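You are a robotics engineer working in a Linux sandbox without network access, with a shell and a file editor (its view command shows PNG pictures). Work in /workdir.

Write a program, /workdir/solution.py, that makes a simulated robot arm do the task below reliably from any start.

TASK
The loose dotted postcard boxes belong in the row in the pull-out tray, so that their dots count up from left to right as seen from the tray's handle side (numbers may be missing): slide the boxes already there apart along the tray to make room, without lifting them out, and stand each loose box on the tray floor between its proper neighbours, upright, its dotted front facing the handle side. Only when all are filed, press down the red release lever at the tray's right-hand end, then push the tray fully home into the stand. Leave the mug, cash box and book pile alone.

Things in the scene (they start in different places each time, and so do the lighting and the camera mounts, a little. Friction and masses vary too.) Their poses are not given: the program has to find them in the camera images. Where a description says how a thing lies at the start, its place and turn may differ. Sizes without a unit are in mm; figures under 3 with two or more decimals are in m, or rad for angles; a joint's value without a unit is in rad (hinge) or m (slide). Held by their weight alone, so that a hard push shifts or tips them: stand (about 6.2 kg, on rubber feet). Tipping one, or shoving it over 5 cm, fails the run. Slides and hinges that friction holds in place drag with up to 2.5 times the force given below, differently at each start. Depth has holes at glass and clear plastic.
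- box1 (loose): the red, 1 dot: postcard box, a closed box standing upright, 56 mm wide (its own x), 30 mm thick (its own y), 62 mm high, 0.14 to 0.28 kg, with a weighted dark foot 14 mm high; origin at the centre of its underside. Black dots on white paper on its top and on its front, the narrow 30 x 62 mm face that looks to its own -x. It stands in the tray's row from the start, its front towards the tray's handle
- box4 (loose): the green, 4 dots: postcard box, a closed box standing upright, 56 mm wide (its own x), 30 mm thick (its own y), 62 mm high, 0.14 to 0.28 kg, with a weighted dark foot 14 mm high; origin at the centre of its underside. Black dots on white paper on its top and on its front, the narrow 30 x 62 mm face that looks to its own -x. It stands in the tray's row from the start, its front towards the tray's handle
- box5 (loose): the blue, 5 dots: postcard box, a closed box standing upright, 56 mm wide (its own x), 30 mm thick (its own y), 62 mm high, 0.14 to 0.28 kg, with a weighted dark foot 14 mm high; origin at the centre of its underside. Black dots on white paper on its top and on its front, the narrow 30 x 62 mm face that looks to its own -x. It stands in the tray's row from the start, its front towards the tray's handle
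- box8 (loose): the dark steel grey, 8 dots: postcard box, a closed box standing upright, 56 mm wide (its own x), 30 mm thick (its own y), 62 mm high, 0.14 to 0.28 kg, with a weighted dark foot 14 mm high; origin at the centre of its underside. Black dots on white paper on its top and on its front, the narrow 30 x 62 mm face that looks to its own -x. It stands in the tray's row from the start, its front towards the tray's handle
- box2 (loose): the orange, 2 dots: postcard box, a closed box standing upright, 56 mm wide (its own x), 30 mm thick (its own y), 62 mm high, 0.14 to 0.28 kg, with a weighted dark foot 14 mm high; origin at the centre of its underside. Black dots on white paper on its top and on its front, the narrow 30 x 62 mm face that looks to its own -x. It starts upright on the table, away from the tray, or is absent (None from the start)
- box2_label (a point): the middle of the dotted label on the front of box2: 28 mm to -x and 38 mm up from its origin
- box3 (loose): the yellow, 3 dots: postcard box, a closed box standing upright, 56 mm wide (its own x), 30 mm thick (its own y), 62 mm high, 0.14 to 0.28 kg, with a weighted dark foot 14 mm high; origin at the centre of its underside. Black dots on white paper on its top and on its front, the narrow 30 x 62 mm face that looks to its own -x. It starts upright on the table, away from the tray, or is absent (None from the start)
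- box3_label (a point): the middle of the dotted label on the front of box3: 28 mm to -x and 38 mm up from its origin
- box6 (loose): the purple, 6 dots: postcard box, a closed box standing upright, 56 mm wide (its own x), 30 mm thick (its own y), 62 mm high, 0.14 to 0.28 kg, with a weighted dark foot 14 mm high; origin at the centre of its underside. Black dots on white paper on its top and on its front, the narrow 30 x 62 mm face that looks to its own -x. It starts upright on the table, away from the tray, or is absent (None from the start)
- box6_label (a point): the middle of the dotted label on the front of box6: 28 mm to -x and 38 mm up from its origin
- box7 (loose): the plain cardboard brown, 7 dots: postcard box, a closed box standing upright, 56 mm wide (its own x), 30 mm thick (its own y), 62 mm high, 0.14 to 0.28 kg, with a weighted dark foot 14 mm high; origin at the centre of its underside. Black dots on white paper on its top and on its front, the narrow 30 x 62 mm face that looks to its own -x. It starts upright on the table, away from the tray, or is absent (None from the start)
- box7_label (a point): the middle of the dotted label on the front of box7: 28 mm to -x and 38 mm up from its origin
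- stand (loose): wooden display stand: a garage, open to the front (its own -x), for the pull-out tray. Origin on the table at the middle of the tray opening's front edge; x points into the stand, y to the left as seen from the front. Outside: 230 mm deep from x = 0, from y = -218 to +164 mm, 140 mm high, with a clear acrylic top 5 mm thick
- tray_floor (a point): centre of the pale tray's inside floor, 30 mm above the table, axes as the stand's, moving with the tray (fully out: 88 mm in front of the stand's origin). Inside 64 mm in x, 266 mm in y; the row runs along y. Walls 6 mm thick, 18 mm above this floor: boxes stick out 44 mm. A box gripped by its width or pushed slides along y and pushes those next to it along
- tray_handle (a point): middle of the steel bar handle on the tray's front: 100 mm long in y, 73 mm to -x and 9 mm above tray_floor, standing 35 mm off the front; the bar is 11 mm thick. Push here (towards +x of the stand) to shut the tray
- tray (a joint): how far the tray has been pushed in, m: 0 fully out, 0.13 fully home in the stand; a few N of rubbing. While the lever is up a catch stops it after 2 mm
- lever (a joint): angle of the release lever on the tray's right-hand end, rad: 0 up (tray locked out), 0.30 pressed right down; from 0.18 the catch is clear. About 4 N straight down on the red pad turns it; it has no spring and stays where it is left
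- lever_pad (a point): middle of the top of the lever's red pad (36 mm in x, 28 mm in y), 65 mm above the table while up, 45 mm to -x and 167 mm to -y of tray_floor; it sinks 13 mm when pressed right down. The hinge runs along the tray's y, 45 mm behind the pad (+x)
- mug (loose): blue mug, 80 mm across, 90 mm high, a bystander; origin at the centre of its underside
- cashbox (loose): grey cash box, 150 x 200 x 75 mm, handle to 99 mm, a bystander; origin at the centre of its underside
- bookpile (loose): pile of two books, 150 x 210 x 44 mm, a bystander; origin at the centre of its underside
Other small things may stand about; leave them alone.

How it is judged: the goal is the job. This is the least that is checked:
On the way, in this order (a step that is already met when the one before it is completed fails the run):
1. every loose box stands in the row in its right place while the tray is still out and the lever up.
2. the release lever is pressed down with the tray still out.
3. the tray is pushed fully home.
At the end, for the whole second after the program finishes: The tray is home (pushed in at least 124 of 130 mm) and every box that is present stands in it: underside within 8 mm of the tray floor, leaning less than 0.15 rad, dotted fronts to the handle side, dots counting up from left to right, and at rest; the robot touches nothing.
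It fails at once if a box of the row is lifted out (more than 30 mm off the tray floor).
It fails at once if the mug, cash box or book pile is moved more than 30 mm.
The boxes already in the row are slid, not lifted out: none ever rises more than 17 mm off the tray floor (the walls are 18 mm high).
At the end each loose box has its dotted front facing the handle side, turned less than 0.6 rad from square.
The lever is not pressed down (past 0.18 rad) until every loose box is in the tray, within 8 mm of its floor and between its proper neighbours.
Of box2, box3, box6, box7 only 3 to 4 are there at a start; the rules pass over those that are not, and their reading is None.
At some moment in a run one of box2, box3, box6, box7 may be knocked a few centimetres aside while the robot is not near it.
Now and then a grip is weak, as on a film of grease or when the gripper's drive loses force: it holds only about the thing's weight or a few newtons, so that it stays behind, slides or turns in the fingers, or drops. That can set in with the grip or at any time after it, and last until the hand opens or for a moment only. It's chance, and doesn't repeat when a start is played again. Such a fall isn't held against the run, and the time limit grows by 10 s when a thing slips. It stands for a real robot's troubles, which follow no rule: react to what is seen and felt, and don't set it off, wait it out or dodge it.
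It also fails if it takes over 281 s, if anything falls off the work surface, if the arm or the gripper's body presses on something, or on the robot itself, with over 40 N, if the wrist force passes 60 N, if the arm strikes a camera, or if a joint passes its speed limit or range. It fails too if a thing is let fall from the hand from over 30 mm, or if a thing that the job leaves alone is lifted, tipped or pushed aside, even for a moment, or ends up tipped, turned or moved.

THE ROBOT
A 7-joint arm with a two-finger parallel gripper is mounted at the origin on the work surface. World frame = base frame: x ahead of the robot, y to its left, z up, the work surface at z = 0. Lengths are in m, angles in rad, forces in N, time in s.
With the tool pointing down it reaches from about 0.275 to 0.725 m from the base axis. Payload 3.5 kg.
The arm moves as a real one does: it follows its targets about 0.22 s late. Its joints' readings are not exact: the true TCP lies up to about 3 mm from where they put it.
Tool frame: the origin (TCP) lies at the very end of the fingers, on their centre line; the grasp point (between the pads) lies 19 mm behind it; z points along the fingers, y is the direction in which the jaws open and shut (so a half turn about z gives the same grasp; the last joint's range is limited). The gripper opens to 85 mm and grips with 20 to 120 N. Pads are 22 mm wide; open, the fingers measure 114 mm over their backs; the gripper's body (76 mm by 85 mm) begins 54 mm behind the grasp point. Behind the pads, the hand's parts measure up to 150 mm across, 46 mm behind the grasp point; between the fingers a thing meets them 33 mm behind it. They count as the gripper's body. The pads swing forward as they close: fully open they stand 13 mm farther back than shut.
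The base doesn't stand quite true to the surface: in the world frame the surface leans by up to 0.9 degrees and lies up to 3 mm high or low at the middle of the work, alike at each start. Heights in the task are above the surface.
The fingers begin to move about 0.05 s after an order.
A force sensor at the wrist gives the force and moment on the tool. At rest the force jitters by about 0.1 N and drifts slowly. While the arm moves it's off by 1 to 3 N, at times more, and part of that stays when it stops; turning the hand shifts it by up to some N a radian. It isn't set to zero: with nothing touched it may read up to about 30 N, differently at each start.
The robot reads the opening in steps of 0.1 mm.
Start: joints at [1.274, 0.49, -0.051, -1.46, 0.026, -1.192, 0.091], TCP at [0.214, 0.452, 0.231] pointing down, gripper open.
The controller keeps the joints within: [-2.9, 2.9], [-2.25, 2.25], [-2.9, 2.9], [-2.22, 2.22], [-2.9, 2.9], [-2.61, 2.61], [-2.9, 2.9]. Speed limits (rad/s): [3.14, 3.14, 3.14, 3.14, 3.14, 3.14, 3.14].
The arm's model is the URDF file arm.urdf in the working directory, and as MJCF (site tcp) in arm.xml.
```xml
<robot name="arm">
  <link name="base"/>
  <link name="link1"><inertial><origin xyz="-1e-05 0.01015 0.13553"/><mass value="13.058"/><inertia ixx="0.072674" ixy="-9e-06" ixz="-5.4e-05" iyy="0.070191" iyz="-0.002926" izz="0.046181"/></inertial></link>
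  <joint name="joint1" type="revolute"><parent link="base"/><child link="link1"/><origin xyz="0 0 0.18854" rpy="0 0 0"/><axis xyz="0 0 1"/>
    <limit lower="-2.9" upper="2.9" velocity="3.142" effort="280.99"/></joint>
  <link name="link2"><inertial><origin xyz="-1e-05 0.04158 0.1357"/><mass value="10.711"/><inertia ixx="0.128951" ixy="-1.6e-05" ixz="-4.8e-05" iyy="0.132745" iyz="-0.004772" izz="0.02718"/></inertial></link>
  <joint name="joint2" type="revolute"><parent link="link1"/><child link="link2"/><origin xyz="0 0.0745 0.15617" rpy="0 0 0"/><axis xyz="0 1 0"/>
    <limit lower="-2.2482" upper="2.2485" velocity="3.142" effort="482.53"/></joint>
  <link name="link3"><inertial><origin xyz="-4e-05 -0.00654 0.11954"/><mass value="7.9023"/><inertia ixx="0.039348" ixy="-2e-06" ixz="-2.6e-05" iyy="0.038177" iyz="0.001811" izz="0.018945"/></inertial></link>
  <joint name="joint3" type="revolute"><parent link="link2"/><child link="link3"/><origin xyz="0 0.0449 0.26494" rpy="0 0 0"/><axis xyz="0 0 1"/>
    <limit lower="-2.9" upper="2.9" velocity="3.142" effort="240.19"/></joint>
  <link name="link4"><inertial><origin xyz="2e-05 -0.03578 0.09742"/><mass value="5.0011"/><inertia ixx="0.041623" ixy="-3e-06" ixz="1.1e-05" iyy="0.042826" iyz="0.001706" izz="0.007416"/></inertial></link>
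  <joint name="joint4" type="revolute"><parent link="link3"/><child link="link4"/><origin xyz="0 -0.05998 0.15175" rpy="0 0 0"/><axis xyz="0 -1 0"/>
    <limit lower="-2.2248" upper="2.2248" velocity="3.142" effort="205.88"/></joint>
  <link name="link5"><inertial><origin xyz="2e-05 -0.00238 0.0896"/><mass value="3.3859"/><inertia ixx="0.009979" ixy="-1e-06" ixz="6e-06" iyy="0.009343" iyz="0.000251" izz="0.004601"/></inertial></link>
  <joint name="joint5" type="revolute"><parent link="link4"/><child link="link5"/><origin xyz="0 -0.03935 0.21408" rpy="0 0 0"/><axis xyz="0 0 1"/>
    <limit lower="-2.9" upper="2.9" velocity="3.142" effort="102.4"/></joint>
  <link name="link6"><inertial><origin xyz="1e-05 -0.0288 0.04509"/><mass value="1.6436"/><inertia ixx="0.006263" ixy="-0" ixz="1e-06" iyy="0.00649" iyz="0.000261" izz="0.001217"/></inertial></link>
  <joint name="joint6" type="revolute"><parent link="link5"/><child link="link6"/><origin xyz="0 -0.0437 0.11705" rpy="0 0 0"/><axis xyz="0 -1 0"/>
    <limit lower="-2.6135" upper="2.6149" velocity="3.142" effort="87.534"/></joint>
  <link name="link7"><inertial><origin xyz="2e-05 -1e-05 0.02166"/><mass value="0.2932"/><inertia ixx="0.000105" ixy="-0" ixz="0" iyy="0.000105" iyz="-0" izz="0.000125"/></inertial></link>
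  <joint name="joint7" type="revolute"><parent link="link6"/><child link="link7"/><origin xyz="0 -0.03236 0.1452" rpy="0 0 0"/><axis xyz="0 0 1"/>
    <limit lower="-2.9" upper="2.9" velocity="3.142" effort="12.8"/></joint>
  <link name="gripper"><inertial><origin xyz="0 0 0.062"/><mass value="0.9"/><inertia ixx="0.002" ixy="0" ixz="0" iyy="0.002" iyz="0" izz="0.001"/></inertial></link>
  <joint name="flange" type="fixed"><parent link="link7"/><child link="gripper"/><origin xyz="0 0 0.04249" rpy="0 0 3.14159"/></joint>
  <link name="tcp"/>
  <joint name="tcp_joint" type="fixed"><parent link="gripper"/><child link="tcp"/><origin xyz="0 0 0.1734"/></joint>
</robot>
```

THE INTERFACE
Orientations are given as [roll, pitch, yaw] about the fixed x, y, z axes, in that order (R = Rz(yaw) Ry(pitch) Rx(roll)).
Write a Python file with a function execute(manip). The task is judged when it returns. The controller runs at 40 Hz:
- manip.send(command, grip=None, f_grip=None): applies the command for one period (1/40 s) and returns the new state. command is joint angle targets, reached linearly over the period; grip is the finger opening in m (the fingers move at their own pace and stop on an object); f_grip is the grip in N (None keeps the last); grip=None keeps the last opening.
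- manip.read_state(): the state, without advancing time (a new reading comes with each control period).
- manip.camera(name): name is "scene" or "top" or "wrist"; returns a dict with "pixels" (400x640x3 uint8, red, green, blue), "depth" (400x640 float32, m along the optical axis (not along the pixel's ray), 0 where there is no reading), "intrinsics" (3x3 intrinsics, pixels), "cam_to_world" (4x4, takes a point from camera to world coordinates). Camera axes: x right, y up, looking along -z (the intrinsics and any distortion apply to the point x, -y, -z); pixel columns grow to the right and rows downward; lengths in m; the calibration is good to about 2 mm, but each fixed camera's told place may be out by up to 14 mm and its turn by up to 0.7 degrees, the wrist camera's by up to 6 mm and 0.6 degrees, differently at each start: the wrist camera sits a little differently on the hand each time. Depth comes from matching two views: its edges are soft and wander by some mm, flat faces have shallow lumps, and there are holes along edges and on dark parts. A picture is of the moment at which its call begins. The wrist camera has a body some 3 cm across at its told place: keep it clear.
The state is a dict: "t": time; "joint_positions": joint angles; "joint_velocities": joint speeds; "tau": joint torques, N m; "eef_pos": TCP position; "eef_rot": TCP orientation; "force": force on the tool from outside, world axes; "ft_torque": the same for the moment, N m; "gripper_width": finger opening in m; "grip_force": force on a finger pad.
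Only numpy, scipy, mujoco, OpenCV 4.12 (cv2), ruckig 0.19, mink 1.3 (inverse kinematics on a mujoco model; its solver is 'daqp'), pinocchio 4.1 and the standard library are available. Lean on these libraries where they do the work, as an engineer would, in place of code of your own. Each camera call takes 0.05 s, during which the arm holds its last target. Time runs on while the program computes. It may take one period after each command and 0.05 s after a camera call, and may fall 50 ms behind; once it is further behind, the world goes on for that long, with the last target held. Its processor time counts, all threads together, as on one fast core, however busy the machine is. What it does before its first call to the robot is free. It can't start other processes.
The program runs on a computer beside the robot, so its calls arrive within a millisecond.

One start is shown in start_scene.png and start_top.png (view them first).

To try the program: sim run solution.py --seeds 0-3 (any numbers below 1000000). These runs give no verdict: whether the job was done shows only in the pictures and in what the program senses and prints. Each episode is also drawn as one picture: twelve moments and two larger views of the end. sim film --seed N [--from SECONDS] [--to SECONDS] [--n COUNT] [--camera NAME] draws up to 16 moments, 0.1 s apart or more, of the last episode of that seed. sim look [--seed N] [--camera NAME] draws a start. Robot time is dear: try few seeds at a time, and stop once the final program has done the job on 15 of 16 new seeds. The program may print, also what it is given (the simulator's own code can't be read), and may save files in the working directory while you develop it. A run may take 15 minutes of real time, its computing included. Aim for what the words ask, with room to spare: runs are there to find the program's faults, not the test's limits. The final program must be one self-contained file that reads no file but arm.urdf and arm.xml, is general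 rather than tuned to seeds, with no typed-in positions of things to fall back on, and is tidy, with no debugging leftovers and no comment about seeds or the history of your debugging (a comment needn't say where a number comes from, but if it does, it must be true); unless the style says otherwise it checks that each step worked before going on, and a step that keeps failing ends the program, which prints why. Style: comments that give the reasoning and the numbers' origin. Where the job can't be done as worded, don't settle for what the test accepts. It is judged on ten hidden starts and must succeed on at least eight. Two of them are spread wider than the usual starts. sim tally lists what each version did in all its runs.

View /workdir/start_scene.png

View /workdir/start_top.png

```bash
cd /workdir; ls -la; cat arm.xml; sim --help; nproc; python3 --version
```

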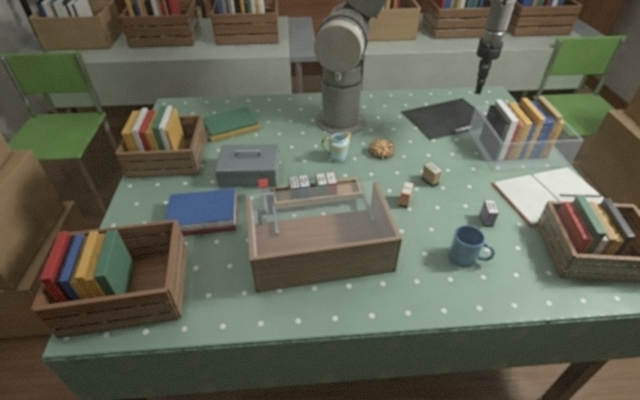

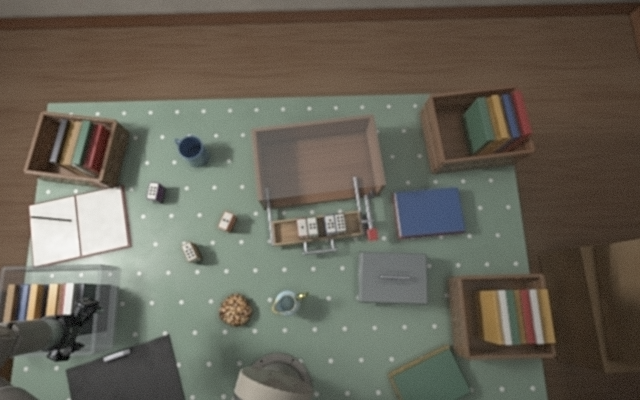

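```text
total 704
drwxr-xr-x  3 agent agent   4096 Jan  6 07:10 .
drwxr-xr-x 23 root  root    4096 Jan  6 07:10 ..
-rw-r--r--  1 agent agent   3506 Jan  1  1970 arm.urdf
-rw-r--r--  1 agent agent   2442 Jan  1  1970 arm.xml
drwxr-xr-x  2 agent agent   4096 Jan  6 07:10 pics
-rw-r--r--  1 agent agent 336286 Jan  1  1970 start_scene.png
-rw-r--r--  1 agent agent 359144 Jan  1  1970 start_top.png
<mujoco model="arm">
  <compiler angle="radian" eulerseq="XYZ"/>
  <worldbody>
    <body name="link1" pos="0 0 0.18854" euler="0 0 0">
      <joint name="joint1" axis="0 0 1" range="-2.9 2.9" armature="5.53"/>
      <inertial pos="-1e-05 0.01015 0.13553" mass="13.058" fullinertia="0.072674 0.070191 0.046181 -9e-06 -5.4e-05 -0.002926"/>
      <body name="link2" pos="0 0.0745 0.15617" euler="0 0 0">
        <joint name="joint2" axis="0 1 0" range="-2.2482 2.2485" armature="14.5"/>
        <inertial pos="-1e-05 0.04158 0.1357" mass="10.711" fullinertia="0.128951 0.132745 0.02718 -1.6e-05 -4.8e-05 -0.004772"/>
        <body name="link3" pos="0 0.0449 0.26494" euler="0 0 0">
          <joint name="joint3" axis="0 0 1" range="-2.9 2.9" armature="4.78"/>
          <inertial pos="-4e-05 -0.00654 0.11954" mass="7.9023" fullinertia="0.039348 0.038177 0.018945 -2e-06 -2.6e-05 0.001811"/>
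          <body name="link4" pos="0 -0.05998 0.15175" euler="0 0 0">
            <joint name="joint4" axis="0 -1 0" range="-2.2248 2.2248" armature="4.61"/>
            <inertial pos="2e-05 -0.03578 0.09742" mass="5.0011" fullinertia="0.041623 0.042826 0.007416 -3e-06 1.1e-05 0.001706"/>
            <body name="link5" pos="0 -0.03935 0.21408" euler="0 0 0">
              <joint name="joint5" axis="0 0 1" range="-2.9 2.9" armature="0.992"/>
              <inertial pos="2e-05 -0.00238 0.0896" mass="3.3859" fullinertia="0.009979 0.009343 0.004601 -1e-06 6e-06 0.000251"/>
              <body name="link6" pos="0 -0.0437 0.11705" euler="0 0 0">
                <joint name="joint6" axis="0 -1 0" range="-2.6135 2.6149" armature="0.946"/>
                <inertial pos="1e-05 -0.0288 0.04509" mass="1.6436" fullinertia="0.006263 0.00649 0.001217 -0 1e-06 0.000261"/>
                <body name="link7" pos="0 -0.03236 0.1452" euler="0 0 0">
                  <joint name="joint7" axis="0 0 1" range="-2.9 2.9" armature="0.0614"/>
                  <inertial pos="2e-05 -1e-05 0.02166" mass="0.2932" fullinertia="0.000105 0.000105 0.000125 -0 0 -0"/>
                  <body name="gripper" pos="0 0 0.04249" euler="0 0 3.14159">
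                    <inertial pos="0 0 0.062" mass="0.9" diaginertia="0.002 0.002 0.001"/>
                    <site name="tcp" pos="0 0 0.1734"/>
                  </body>
                </body>
              </body>
            </body>
          </body>
        </body>
      </body>
    </body>
  </worldbody>
</mujoco>usage: sim [-h] {run,look,film,tally} ...

positional arguments:
  {run,look,film,tally}

options:
  -h, --help            show this help message and exit
4
Python 3.13.15
```

```bash
cd /workdir; for c in run look film tally; do sim $c --help; done; ls pics; which sim; python3 -c "import matplotlib; print(matplotlib.__version__)"; pip list 2>/dev/null
```

```text
usage: sim run [-h] [--seeds SEEDS] [--film] program

positional arguments:
  program

options:
  -h, --help     show this help message and exit
  --seeds SEEDS
  --film
usage: sim look [-h] [--seed SEED] [--camera CAMERA]

options:
  -h, --help       show this help message and exit
  --seed SEED
  --camera CAMERA
usage: sim film [-h] [--seed SEED] [--from START] [--to STOP] [--n N]
                [--camera CAMERA]

options:
  -h, --help       show this help message and exit
  --seed SEED
  --from START
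  --to STOP
  --n N
  --camera CAMERA
usage: sim tally [-h] [program]

positional arguments:
  program

options:
  -h, --help  show this help message and exit
/bin/sim
Traceback (most recent call last):
  File "<string>", line 1, in <module>
    import matplotlib; print(matplotlib.__version__)
    ^^^^^^^^^^^^^^^^^
ModuleNotFoundError: No module named 'matplotlib'
```

```bash
cd /workdir; mkdir -p dev data; cat > dev/cap0.py <<'E'
import numpy as np, pickle, time, os
def execute(manip):
    s=manip.read_state()
    print({k:(np.round(v,4) if not isinstance(v,float) else v) for k,v in s.items()})
    d={n:manip.camera(n) for n in ("scene","top","wrist")}
    d['state']=manip.read_state()
    for n in ("scene","top","wrist"):
        print(n,list(d[n].keys())); print(np.round(d[n]['intrinsics'],2)); print(np.round(d[n]['cam_to_world'],4))
    pickle.dump(d,open('data/cap0_%d.pkl'%(time.time()*1000),'wb'))
E
sim run dev/cap0.py --seeds 0-5; ls data pics
```

```text
seed 0: ran (1.45 s)
  peaks (forces smoothed over 0.04 s; joint_speed as a share of its limit): {'wrist_N': 0.24, 'joint_speed': 0.0}
  printed:
    {'t': 0.0, 'joint_positions': array([ 1.2746,  0.4977, -0.0489, -1.4666,  0.0267, -1.1923,  0.0911]), 'joint_velocities': array([-0.0003,  0.0046,  0.0013, -0.0028,  0.0016,  0.0012, -0.    ]), 'tau': array([-1.12030e+00, -6.37251e+01, -7.61560e+00,  2.28927e+01,
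           -2.00980e+00, -8.30000e-03,  4.70000e-03]), 'eef_pos': array([0.2113, 0.4488, 0.2252]), 'eef_rot': array([-3.1415,  0.0145,  1.1303]), 'force': array([  9.616 ,  18.7924, -31.4971]), 'ft_torque': array([ 0.4552, -0.567 , -0.2026]), 'grip_force': 0.0, 'gripper_width': 0.085442}
    scene ['pixels', 'depth', 'intrinsics', 'cam_to_world']
    [[405.91   0.   322.85]
     [  0.   405.91 191.85]
     [  0.     0.     1.  ]]
    [[ 7.5700e-02 -6.7920e-01  7.3000e-01  1.4231e+00]
     [ 9.9710e-01  5.1400e-02 -5.5600e-02 -1.6800e-01]
     [ 3.0000e-04  7.3210e-01  6.8120e-01  9.0650e-01]
     [ 0.0000e+00  0.0000e+00  0.0000e+00  1.0000e+00]]
    top ['pixels', 'depth', 'intrinsics', 'cam_to_world']
    [[407.66   0.   315.08]
     [  0.   407.66 200.77]
     [  0.     0.     1.  ]]
    [[-0.0296  0.981  -0.1919  0.3047]
     [-0.9995 -0.0278  0.0124 -0.1032]
     [ 0.0068  0.1921  0.9813  1.3065]
     [ 0.      0.      0.      1.    ]]
    wrist ['pixels', 'depth', 'intrinsics', 'cam_to_world']
    [[339.38   0.   317.67]
     [  0.   339.38 198.49]
     [  0.     0.     1.  ]]
    [[ 9.044e-01  4.025e-01  1.414e-01  2.681e-01]
     [-4.266e-01  8.527e-01  3.015e-01  5.150e-01]
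     [ 8.000e-04 -3.330e-01  9.429e-01  3.674e-01]
     [ 0.000e+00  0.000e+00  0.000e+00  1.000e+00]]
seed 1: ran (1.45 s)
  peaks (forces smoothed over 0.04 s; joint_speed as a share of its limit): {'wrist_N': 0.24, 'joint_speed': 0.0}
  printed:
    {'t': 0.0, 'joint_positions': array([ 1.2746,  0.4977, -0.0489, -1.4666,  0.0267, -1.1923,  0.0911]), 'joint_velocities': array([-0.0001,  0.005 ,  0.0032, -0.002 ,  0.0017,  0.0004,  0.0002]), 'tau': array([-1.11960e+00, -6.37201e+01, -7.61320e+00,  2.28986e+01,
           -2.00530e+00, -6.40000e-03,  4.60000e-03]), 'eef_pos': array([0.2113, 0.4488, 0.2252]), 'eef_rot': array([-3.1415,  0.0145,  1.1303]), 'force': array([  2.8843, -17.694 ,  -8.116 ]), 'ft_torque': array([-0.1897,  0.0603, -0.2267]), 'grip_force': 0.0, 'gripper_width': 0.085442}
    scene ['pixels', 'depth', 'intrinsics', 'cam_to_world']
    [[405.91   0.   322.85]
     [  0.   405.91 191.85]
     [  0.     0.     1.  ]]
    [[ 1.0300e-01 -6.6630e-01  7.3850e-01  1.4288e+00]
     [ 9.9470e-01  6.8500e-02 -7.7000e-02 -1.8750e-01]
     [ 7.0000e-04  7.4250e-01  6.6980e-01  8.6050e-01]
     [ 0.0000e+00  0.0000e+00  0.0000e+00  1.0000e+00]]
    top ['pixels', 'depth', 'intrinsics', 'cam_to_world']
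    [[407.66   0.   315.08]
     [  0.   407.66 200.77]
     [  0.     0.     1.  ]]
    [[-0.0383  0.9791 -0.1996  0.2775]
     [-0.9993 -0.0385  0.0027 -0.0895]
     [-0.005   0.1996  0.9799  1.3214]
     [ 0.      0.      0.      1.    ]]
    wrist ['pixels', 'depth', 'intrinsics', 'cam_to_world']
    [[339.38   0.   317.67]
     [  0.   339.38 198.49]
     [  0.     0.     1.  ]]
    [[ 9.044e-01  4.025e-01  1.414e-01  2.681e-01]
     [-4.266e-01  8.527e-01  3.015e-01  5.150e-01]
     [ 8.000e-04 -3.330e-01  9.429e-01  3.674e-01]
     [ 0.000e+00  0.000e+00  0.000e+00  1.000e+00]]
seed 2: ran (1.45 s)
  peaks (forces smoothed over 0.04 s; joint_speed as a share of its limit): {'wrist_N': 0.24, 'joint_speed': 0.0}
  printed:
    {'t': 0.0, 'joint_positions': array([ 1.2746,  0.4977, -0.0489, -1.4666,  0.0267, -1.1923,  0.0911]), 'joint_velocities': array([ 0.0014,  0.0054,  0.0028, -0.0036,  0.0016, -0.0001, -0.0001]), 'tau': array([-1.12040e+00, -6.37247e+01, -7.62060e+00,  2.28926e+01,
           -2.00840e+00, -8.00000e-03, -7.00000e-04]), 'eef_pos': array([0.2113, 0.4488, 0.2252]), 'eef_rot': array([-3.1415,  0.0144,  1.1303]), 'force': array([ -0.7162,  -6.9245, -26.9711]), 'ft_torque': array([ 0.2645,  0.3591, -0.1014]), 'grip_force': 0.0, 'gripper_width': 0.085442}
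    scene ['pixels', 'depth', 'intrinsics', 'cam_to_world']
    [[405.91   0.   322.85]
     [  0.   405.91 191.85]
     [  0.     0.     1.  ]]
    [[ 0.07   -0.6769  0.7327  1.4396]
     [ 0.9973  0.0624 -0.0377 -0.1556]
     [-0.0202  0.7334  0.6795  0.884 ]
     [ 0.      0.      0.      1.    ]]
    top ['pixels', 'depth', 'intrinsics', 'cam_to_world']
    [[407.66   0.   315.08]
     [  0.   407.66 200.77]
     [  0.     0.     1.  ]]
    [[-0.0959  0.9753 -0.1991  0.2961]
     [-0.9953 -0.0919  0.0296 -0.0762]
     [ 0.0105  0.2011  0.9795  1.3353]
     [ 0.      0.      0.      1.    ]]
    wrist ['pixels', 'depth', 'intrinsics', 'cam_to_world']
    [[339.38   0.   317.67]
     [  0.   339.38 198.49]
     [  0.     0.     1.  ]]
    [[ 9.044e-01  4.025e-01  1.414e-01  2.681e-01]
     [-4.266e-01  8.527e-01  3.015e-01  5.150e-01]
     [ 8.000e-04 -3.330e-01  9.429e-01  3.675e-01]
     [ 0.000e+00  0.000e+00  0.000e+00  1.000e+00]]
seed 3: ran (1.45 s)
  peaks (forces smoothed over 0.04 s; joint_speed as a share of its limit): {'wrist_N': 0.24, 'joint_speed': 0.0}
  printed:
    {'t': 0.0, 'joint_positions': array([ 1.2746,  0.4977, -0.0489, -1.4666,  0.0267, -1.1923,  0.0911]), 'joint_velocities': array([ 0.0009,  0.0056,  0.002 , -0.0033,  0.0011, -0.0009, -0.0002]), 'tau': array([-1.11530e+00, -6.37226e+01, -7.61800e+00,  2.28881e+01,
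           -2.00850e+00, -5.10000e-03,  5.60000e-03]), 'eef_pos': array([0.2113, 0.4488, 0.2252]), 'eef_rot': array([-3.1415,  0.0145,  1.1303]), 'force': array([ 8.8028, -0.1643,  0.5703]), 'ft_torque': array([-0.0024, -0.1219, -0.0657]), 'grip_force': 0.0, 'gripper_width': 0.085442}
    scene ['pixels', 'depth', 'intrinsics', 'cam_to_world']
    [[405.91   0.   322.85]
     [  0.   405.91 191.85]
     [  0.     0.     1.  ]]
    [[ 0.0741 -0.6794  0.73    1.4415]
     [ 0.9971  0.0637 -0.0419 -0.1692]
     [-0.018   0.731   0.6822  0.8859]
     [ 0.      0.      0.      1.    ]]
    top ['pixels', 'depth', 'intrinsics', 'cam_to_world']
    [[407.66   0.   315.08]
     [  0.   407.66 200.77]
     [  0.     0.     1.  ]]
    [[ 0.0234  0.9855 -0.1683  0.3082]
     [-0.9997  0.0245  0.0045 -0.0925]
     [ 0.0086  0.1681  0.9857  1.3346]
     [ 0.      0.      0.      1.    ]]
    wrist ['pixels', 'depth', 'intrinsics', 'cam_to_world']
    [[339.38   0.   317.67]
     [  0.   339.38 198.49]
     [  0.     0.     1.  ]]
    [[ 9.044e-01  4.025e-01  1.414e-01  2.681e-01]
     [-4.266e-01  8.527e-01  3.015e-01  5.150e-01]
     [ 8.000e-04 -3.330e-01  9.429e-01  3.674e-01]
     [ 0.000e+00  0.000e+00  0.000e+00  1.000e+00]]
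seed 4: ran (1.45 s)
  peaks (forces smoothed over 0.04 s; joint_speed as a share of its limit): {'wrist_N': 0.24, 'joint_speed': 0.0}
  printed:
    {'t': 0.0, 'joint_positions': array([ 1.2746,  0.4977, -0.0489, -1.4666,  0.0267, -1.1923,  0.0911]), 'joint_velocities': array([ 0.0005,  0.0046,  0.0017, -0.0026,  0.0015, -0.0005, -0.0002]), 'tau': array([-1.11860e+00, -6.37287e+01, -7.61980e+00,  2.28936e+01,
           -2.01080e+00, -1.50000e-03, -1.90000e-03]), 'eef_pos': array([0.2113, 0.4488, 0.2252]), 'eef_rot': array([-3.1415,  0.0145,  1.1303]), 'force': array([-21.762 ,  -1.7029,  -6.6501]), 'ft_torque': array([ 0.0424,  0.661 , -0.243 ]), 'grip_force': 0.0, 'gripper_width': 0.085442}
    scene ['pixels', 'depth', 'intrinsics', 'cam_to_world']
    [[405.91   0.   322.85]
     [  0.   405.91 191.85]
     [  0.     0.     1.  ]]
    [[ 0.0783 -0.6583  0.7486  1.4383]
     [ 0.9968  0.0654 -0.0468 -0.1465]
     [-0.0181  0.7499  0.6613  0.8923]
     [ 0.      0.      0.      1.    ]]
    top ['pixels', 'depth', 'intrinsics', 'cam_to_world']
    [[407.66   0.   315.08]
     [  0.   407.66 200.77]
     [  0.     0.     1.  ]]
    [[ 0.0762  0.9769 -0.1998  0.2802]
     [-0.997   0.0768 -0.0048 -0.1037]
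     [ 0.0107  0.1996  0.9798  1.3214]
     [ 0.      0.      0.      1.    ]]
    wrist ['pixels', 'depth', 'intrinsics', 'cam_to_world']
    [[339.38   0.   317.67]
     [  0.   339.38 198.49]
     [  0.     0.     1.  ]]
    [[ 9.044e-01  4.025e-01  1.414e-01  2.681e-01]
     [-4.266e-01  8.527e-01  3.015e-01  5.150e-01]
     [ 8.000e-04 -3.330e-01  9.429e-01  3.674e-01]
     [ 0.000e+00  0.000e+00  0.000e+00  1.000e+00]]
seed 5: ran (1.45 s)
  peaks (forces smoothed over 0.04 s; joint_speed as a share of its limit): {'wrist_N': 0.24, 'joint_speed': 0.0}
  printed:
    {'t': 0.0, 'joint_positions': array([ 1.2746,  0.4977, -0.0489, -1.4666,  0.0267, -1.1923,  0.0911]), 'joint_velocities': array([ 0.0003,  0.0042,  0.0025, -0.0028,  0.0016, -0.0016, -0.0008]), 'tau': array([-1.11650e+00, -6.37299e+01, -7.61530e+00,  2.28858e+01,
           -2.01170e+00, -9.20000e-03,  6.70000e-03]), 'eef_pos': array([0.2113, 0.4488, 0.2252]), 'eef_rot': array([-3.1415,  0.0145,  1.1303]), 'force': array([  4.4295, -22.1507,  -4.2844]), 'ft_torque': array([-1.3197, -0.4399,  0.9351]), 'grip_force': 0.0, 'gripper_width': 0.085442}
    scene ['pixels', 'depth', 'intrinsics', 'cam_to_world']
    [[405.91   0.   322.85]
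     [  0.   405.91 191.85]
     [  0.     0.     1.  ]]
    [[ 0.0637 -0.6758  0.7343  1.4331]
     [ 0.998   0.0417 -0.0482 -0.1753]
     [ 0.002   0.7359  0.6771  0.889 ]
     [ 0.      0.      0.      1.    ]]
    top ['pixels', 'depth', 'intrinsics', 'cam_to_world']
    [[407.66   0.   315.08]
     [  0.   407.66 200.77]
     [  0.     0.     1.  ]]
    [[-0.1049  0.9761 -0.1901  0.2915]
     [-0.9945 -0.1014  0.0276 -0.0803]
     [ 0.0076  0.192   0.9814  1.3111]
     [ 0.      0.      0.      1.    ]]
    wrist ['pixels', 'depth', 'intrinsics', 'cam_to_world']
    [[339.38   0.   317.67]
     [  0.   339.38 198.49]
     [  0.     0.     1.  ]]
    [[ 9.044e-01  4.025e-01  1.414e-01  2.681e-01]
     [-4.266e-01  8.527e-01  3.015e-01  5.150e-01]
     [ 8.000e-04 -3.330e-01  9.429e-01  3.674e-01]
     [ 0.000e+00  0.000e+00  0.000e+00  1.000e+00]]
6 run
data:
cap0_1799219489734.pkl
cap0_1799219489933.pkl
cap0_1799219489967.pkl
cap0_1799219490018.pkl
cap0_1799219493243.pkl
cap0_1799219493288.pkl

pics:
```

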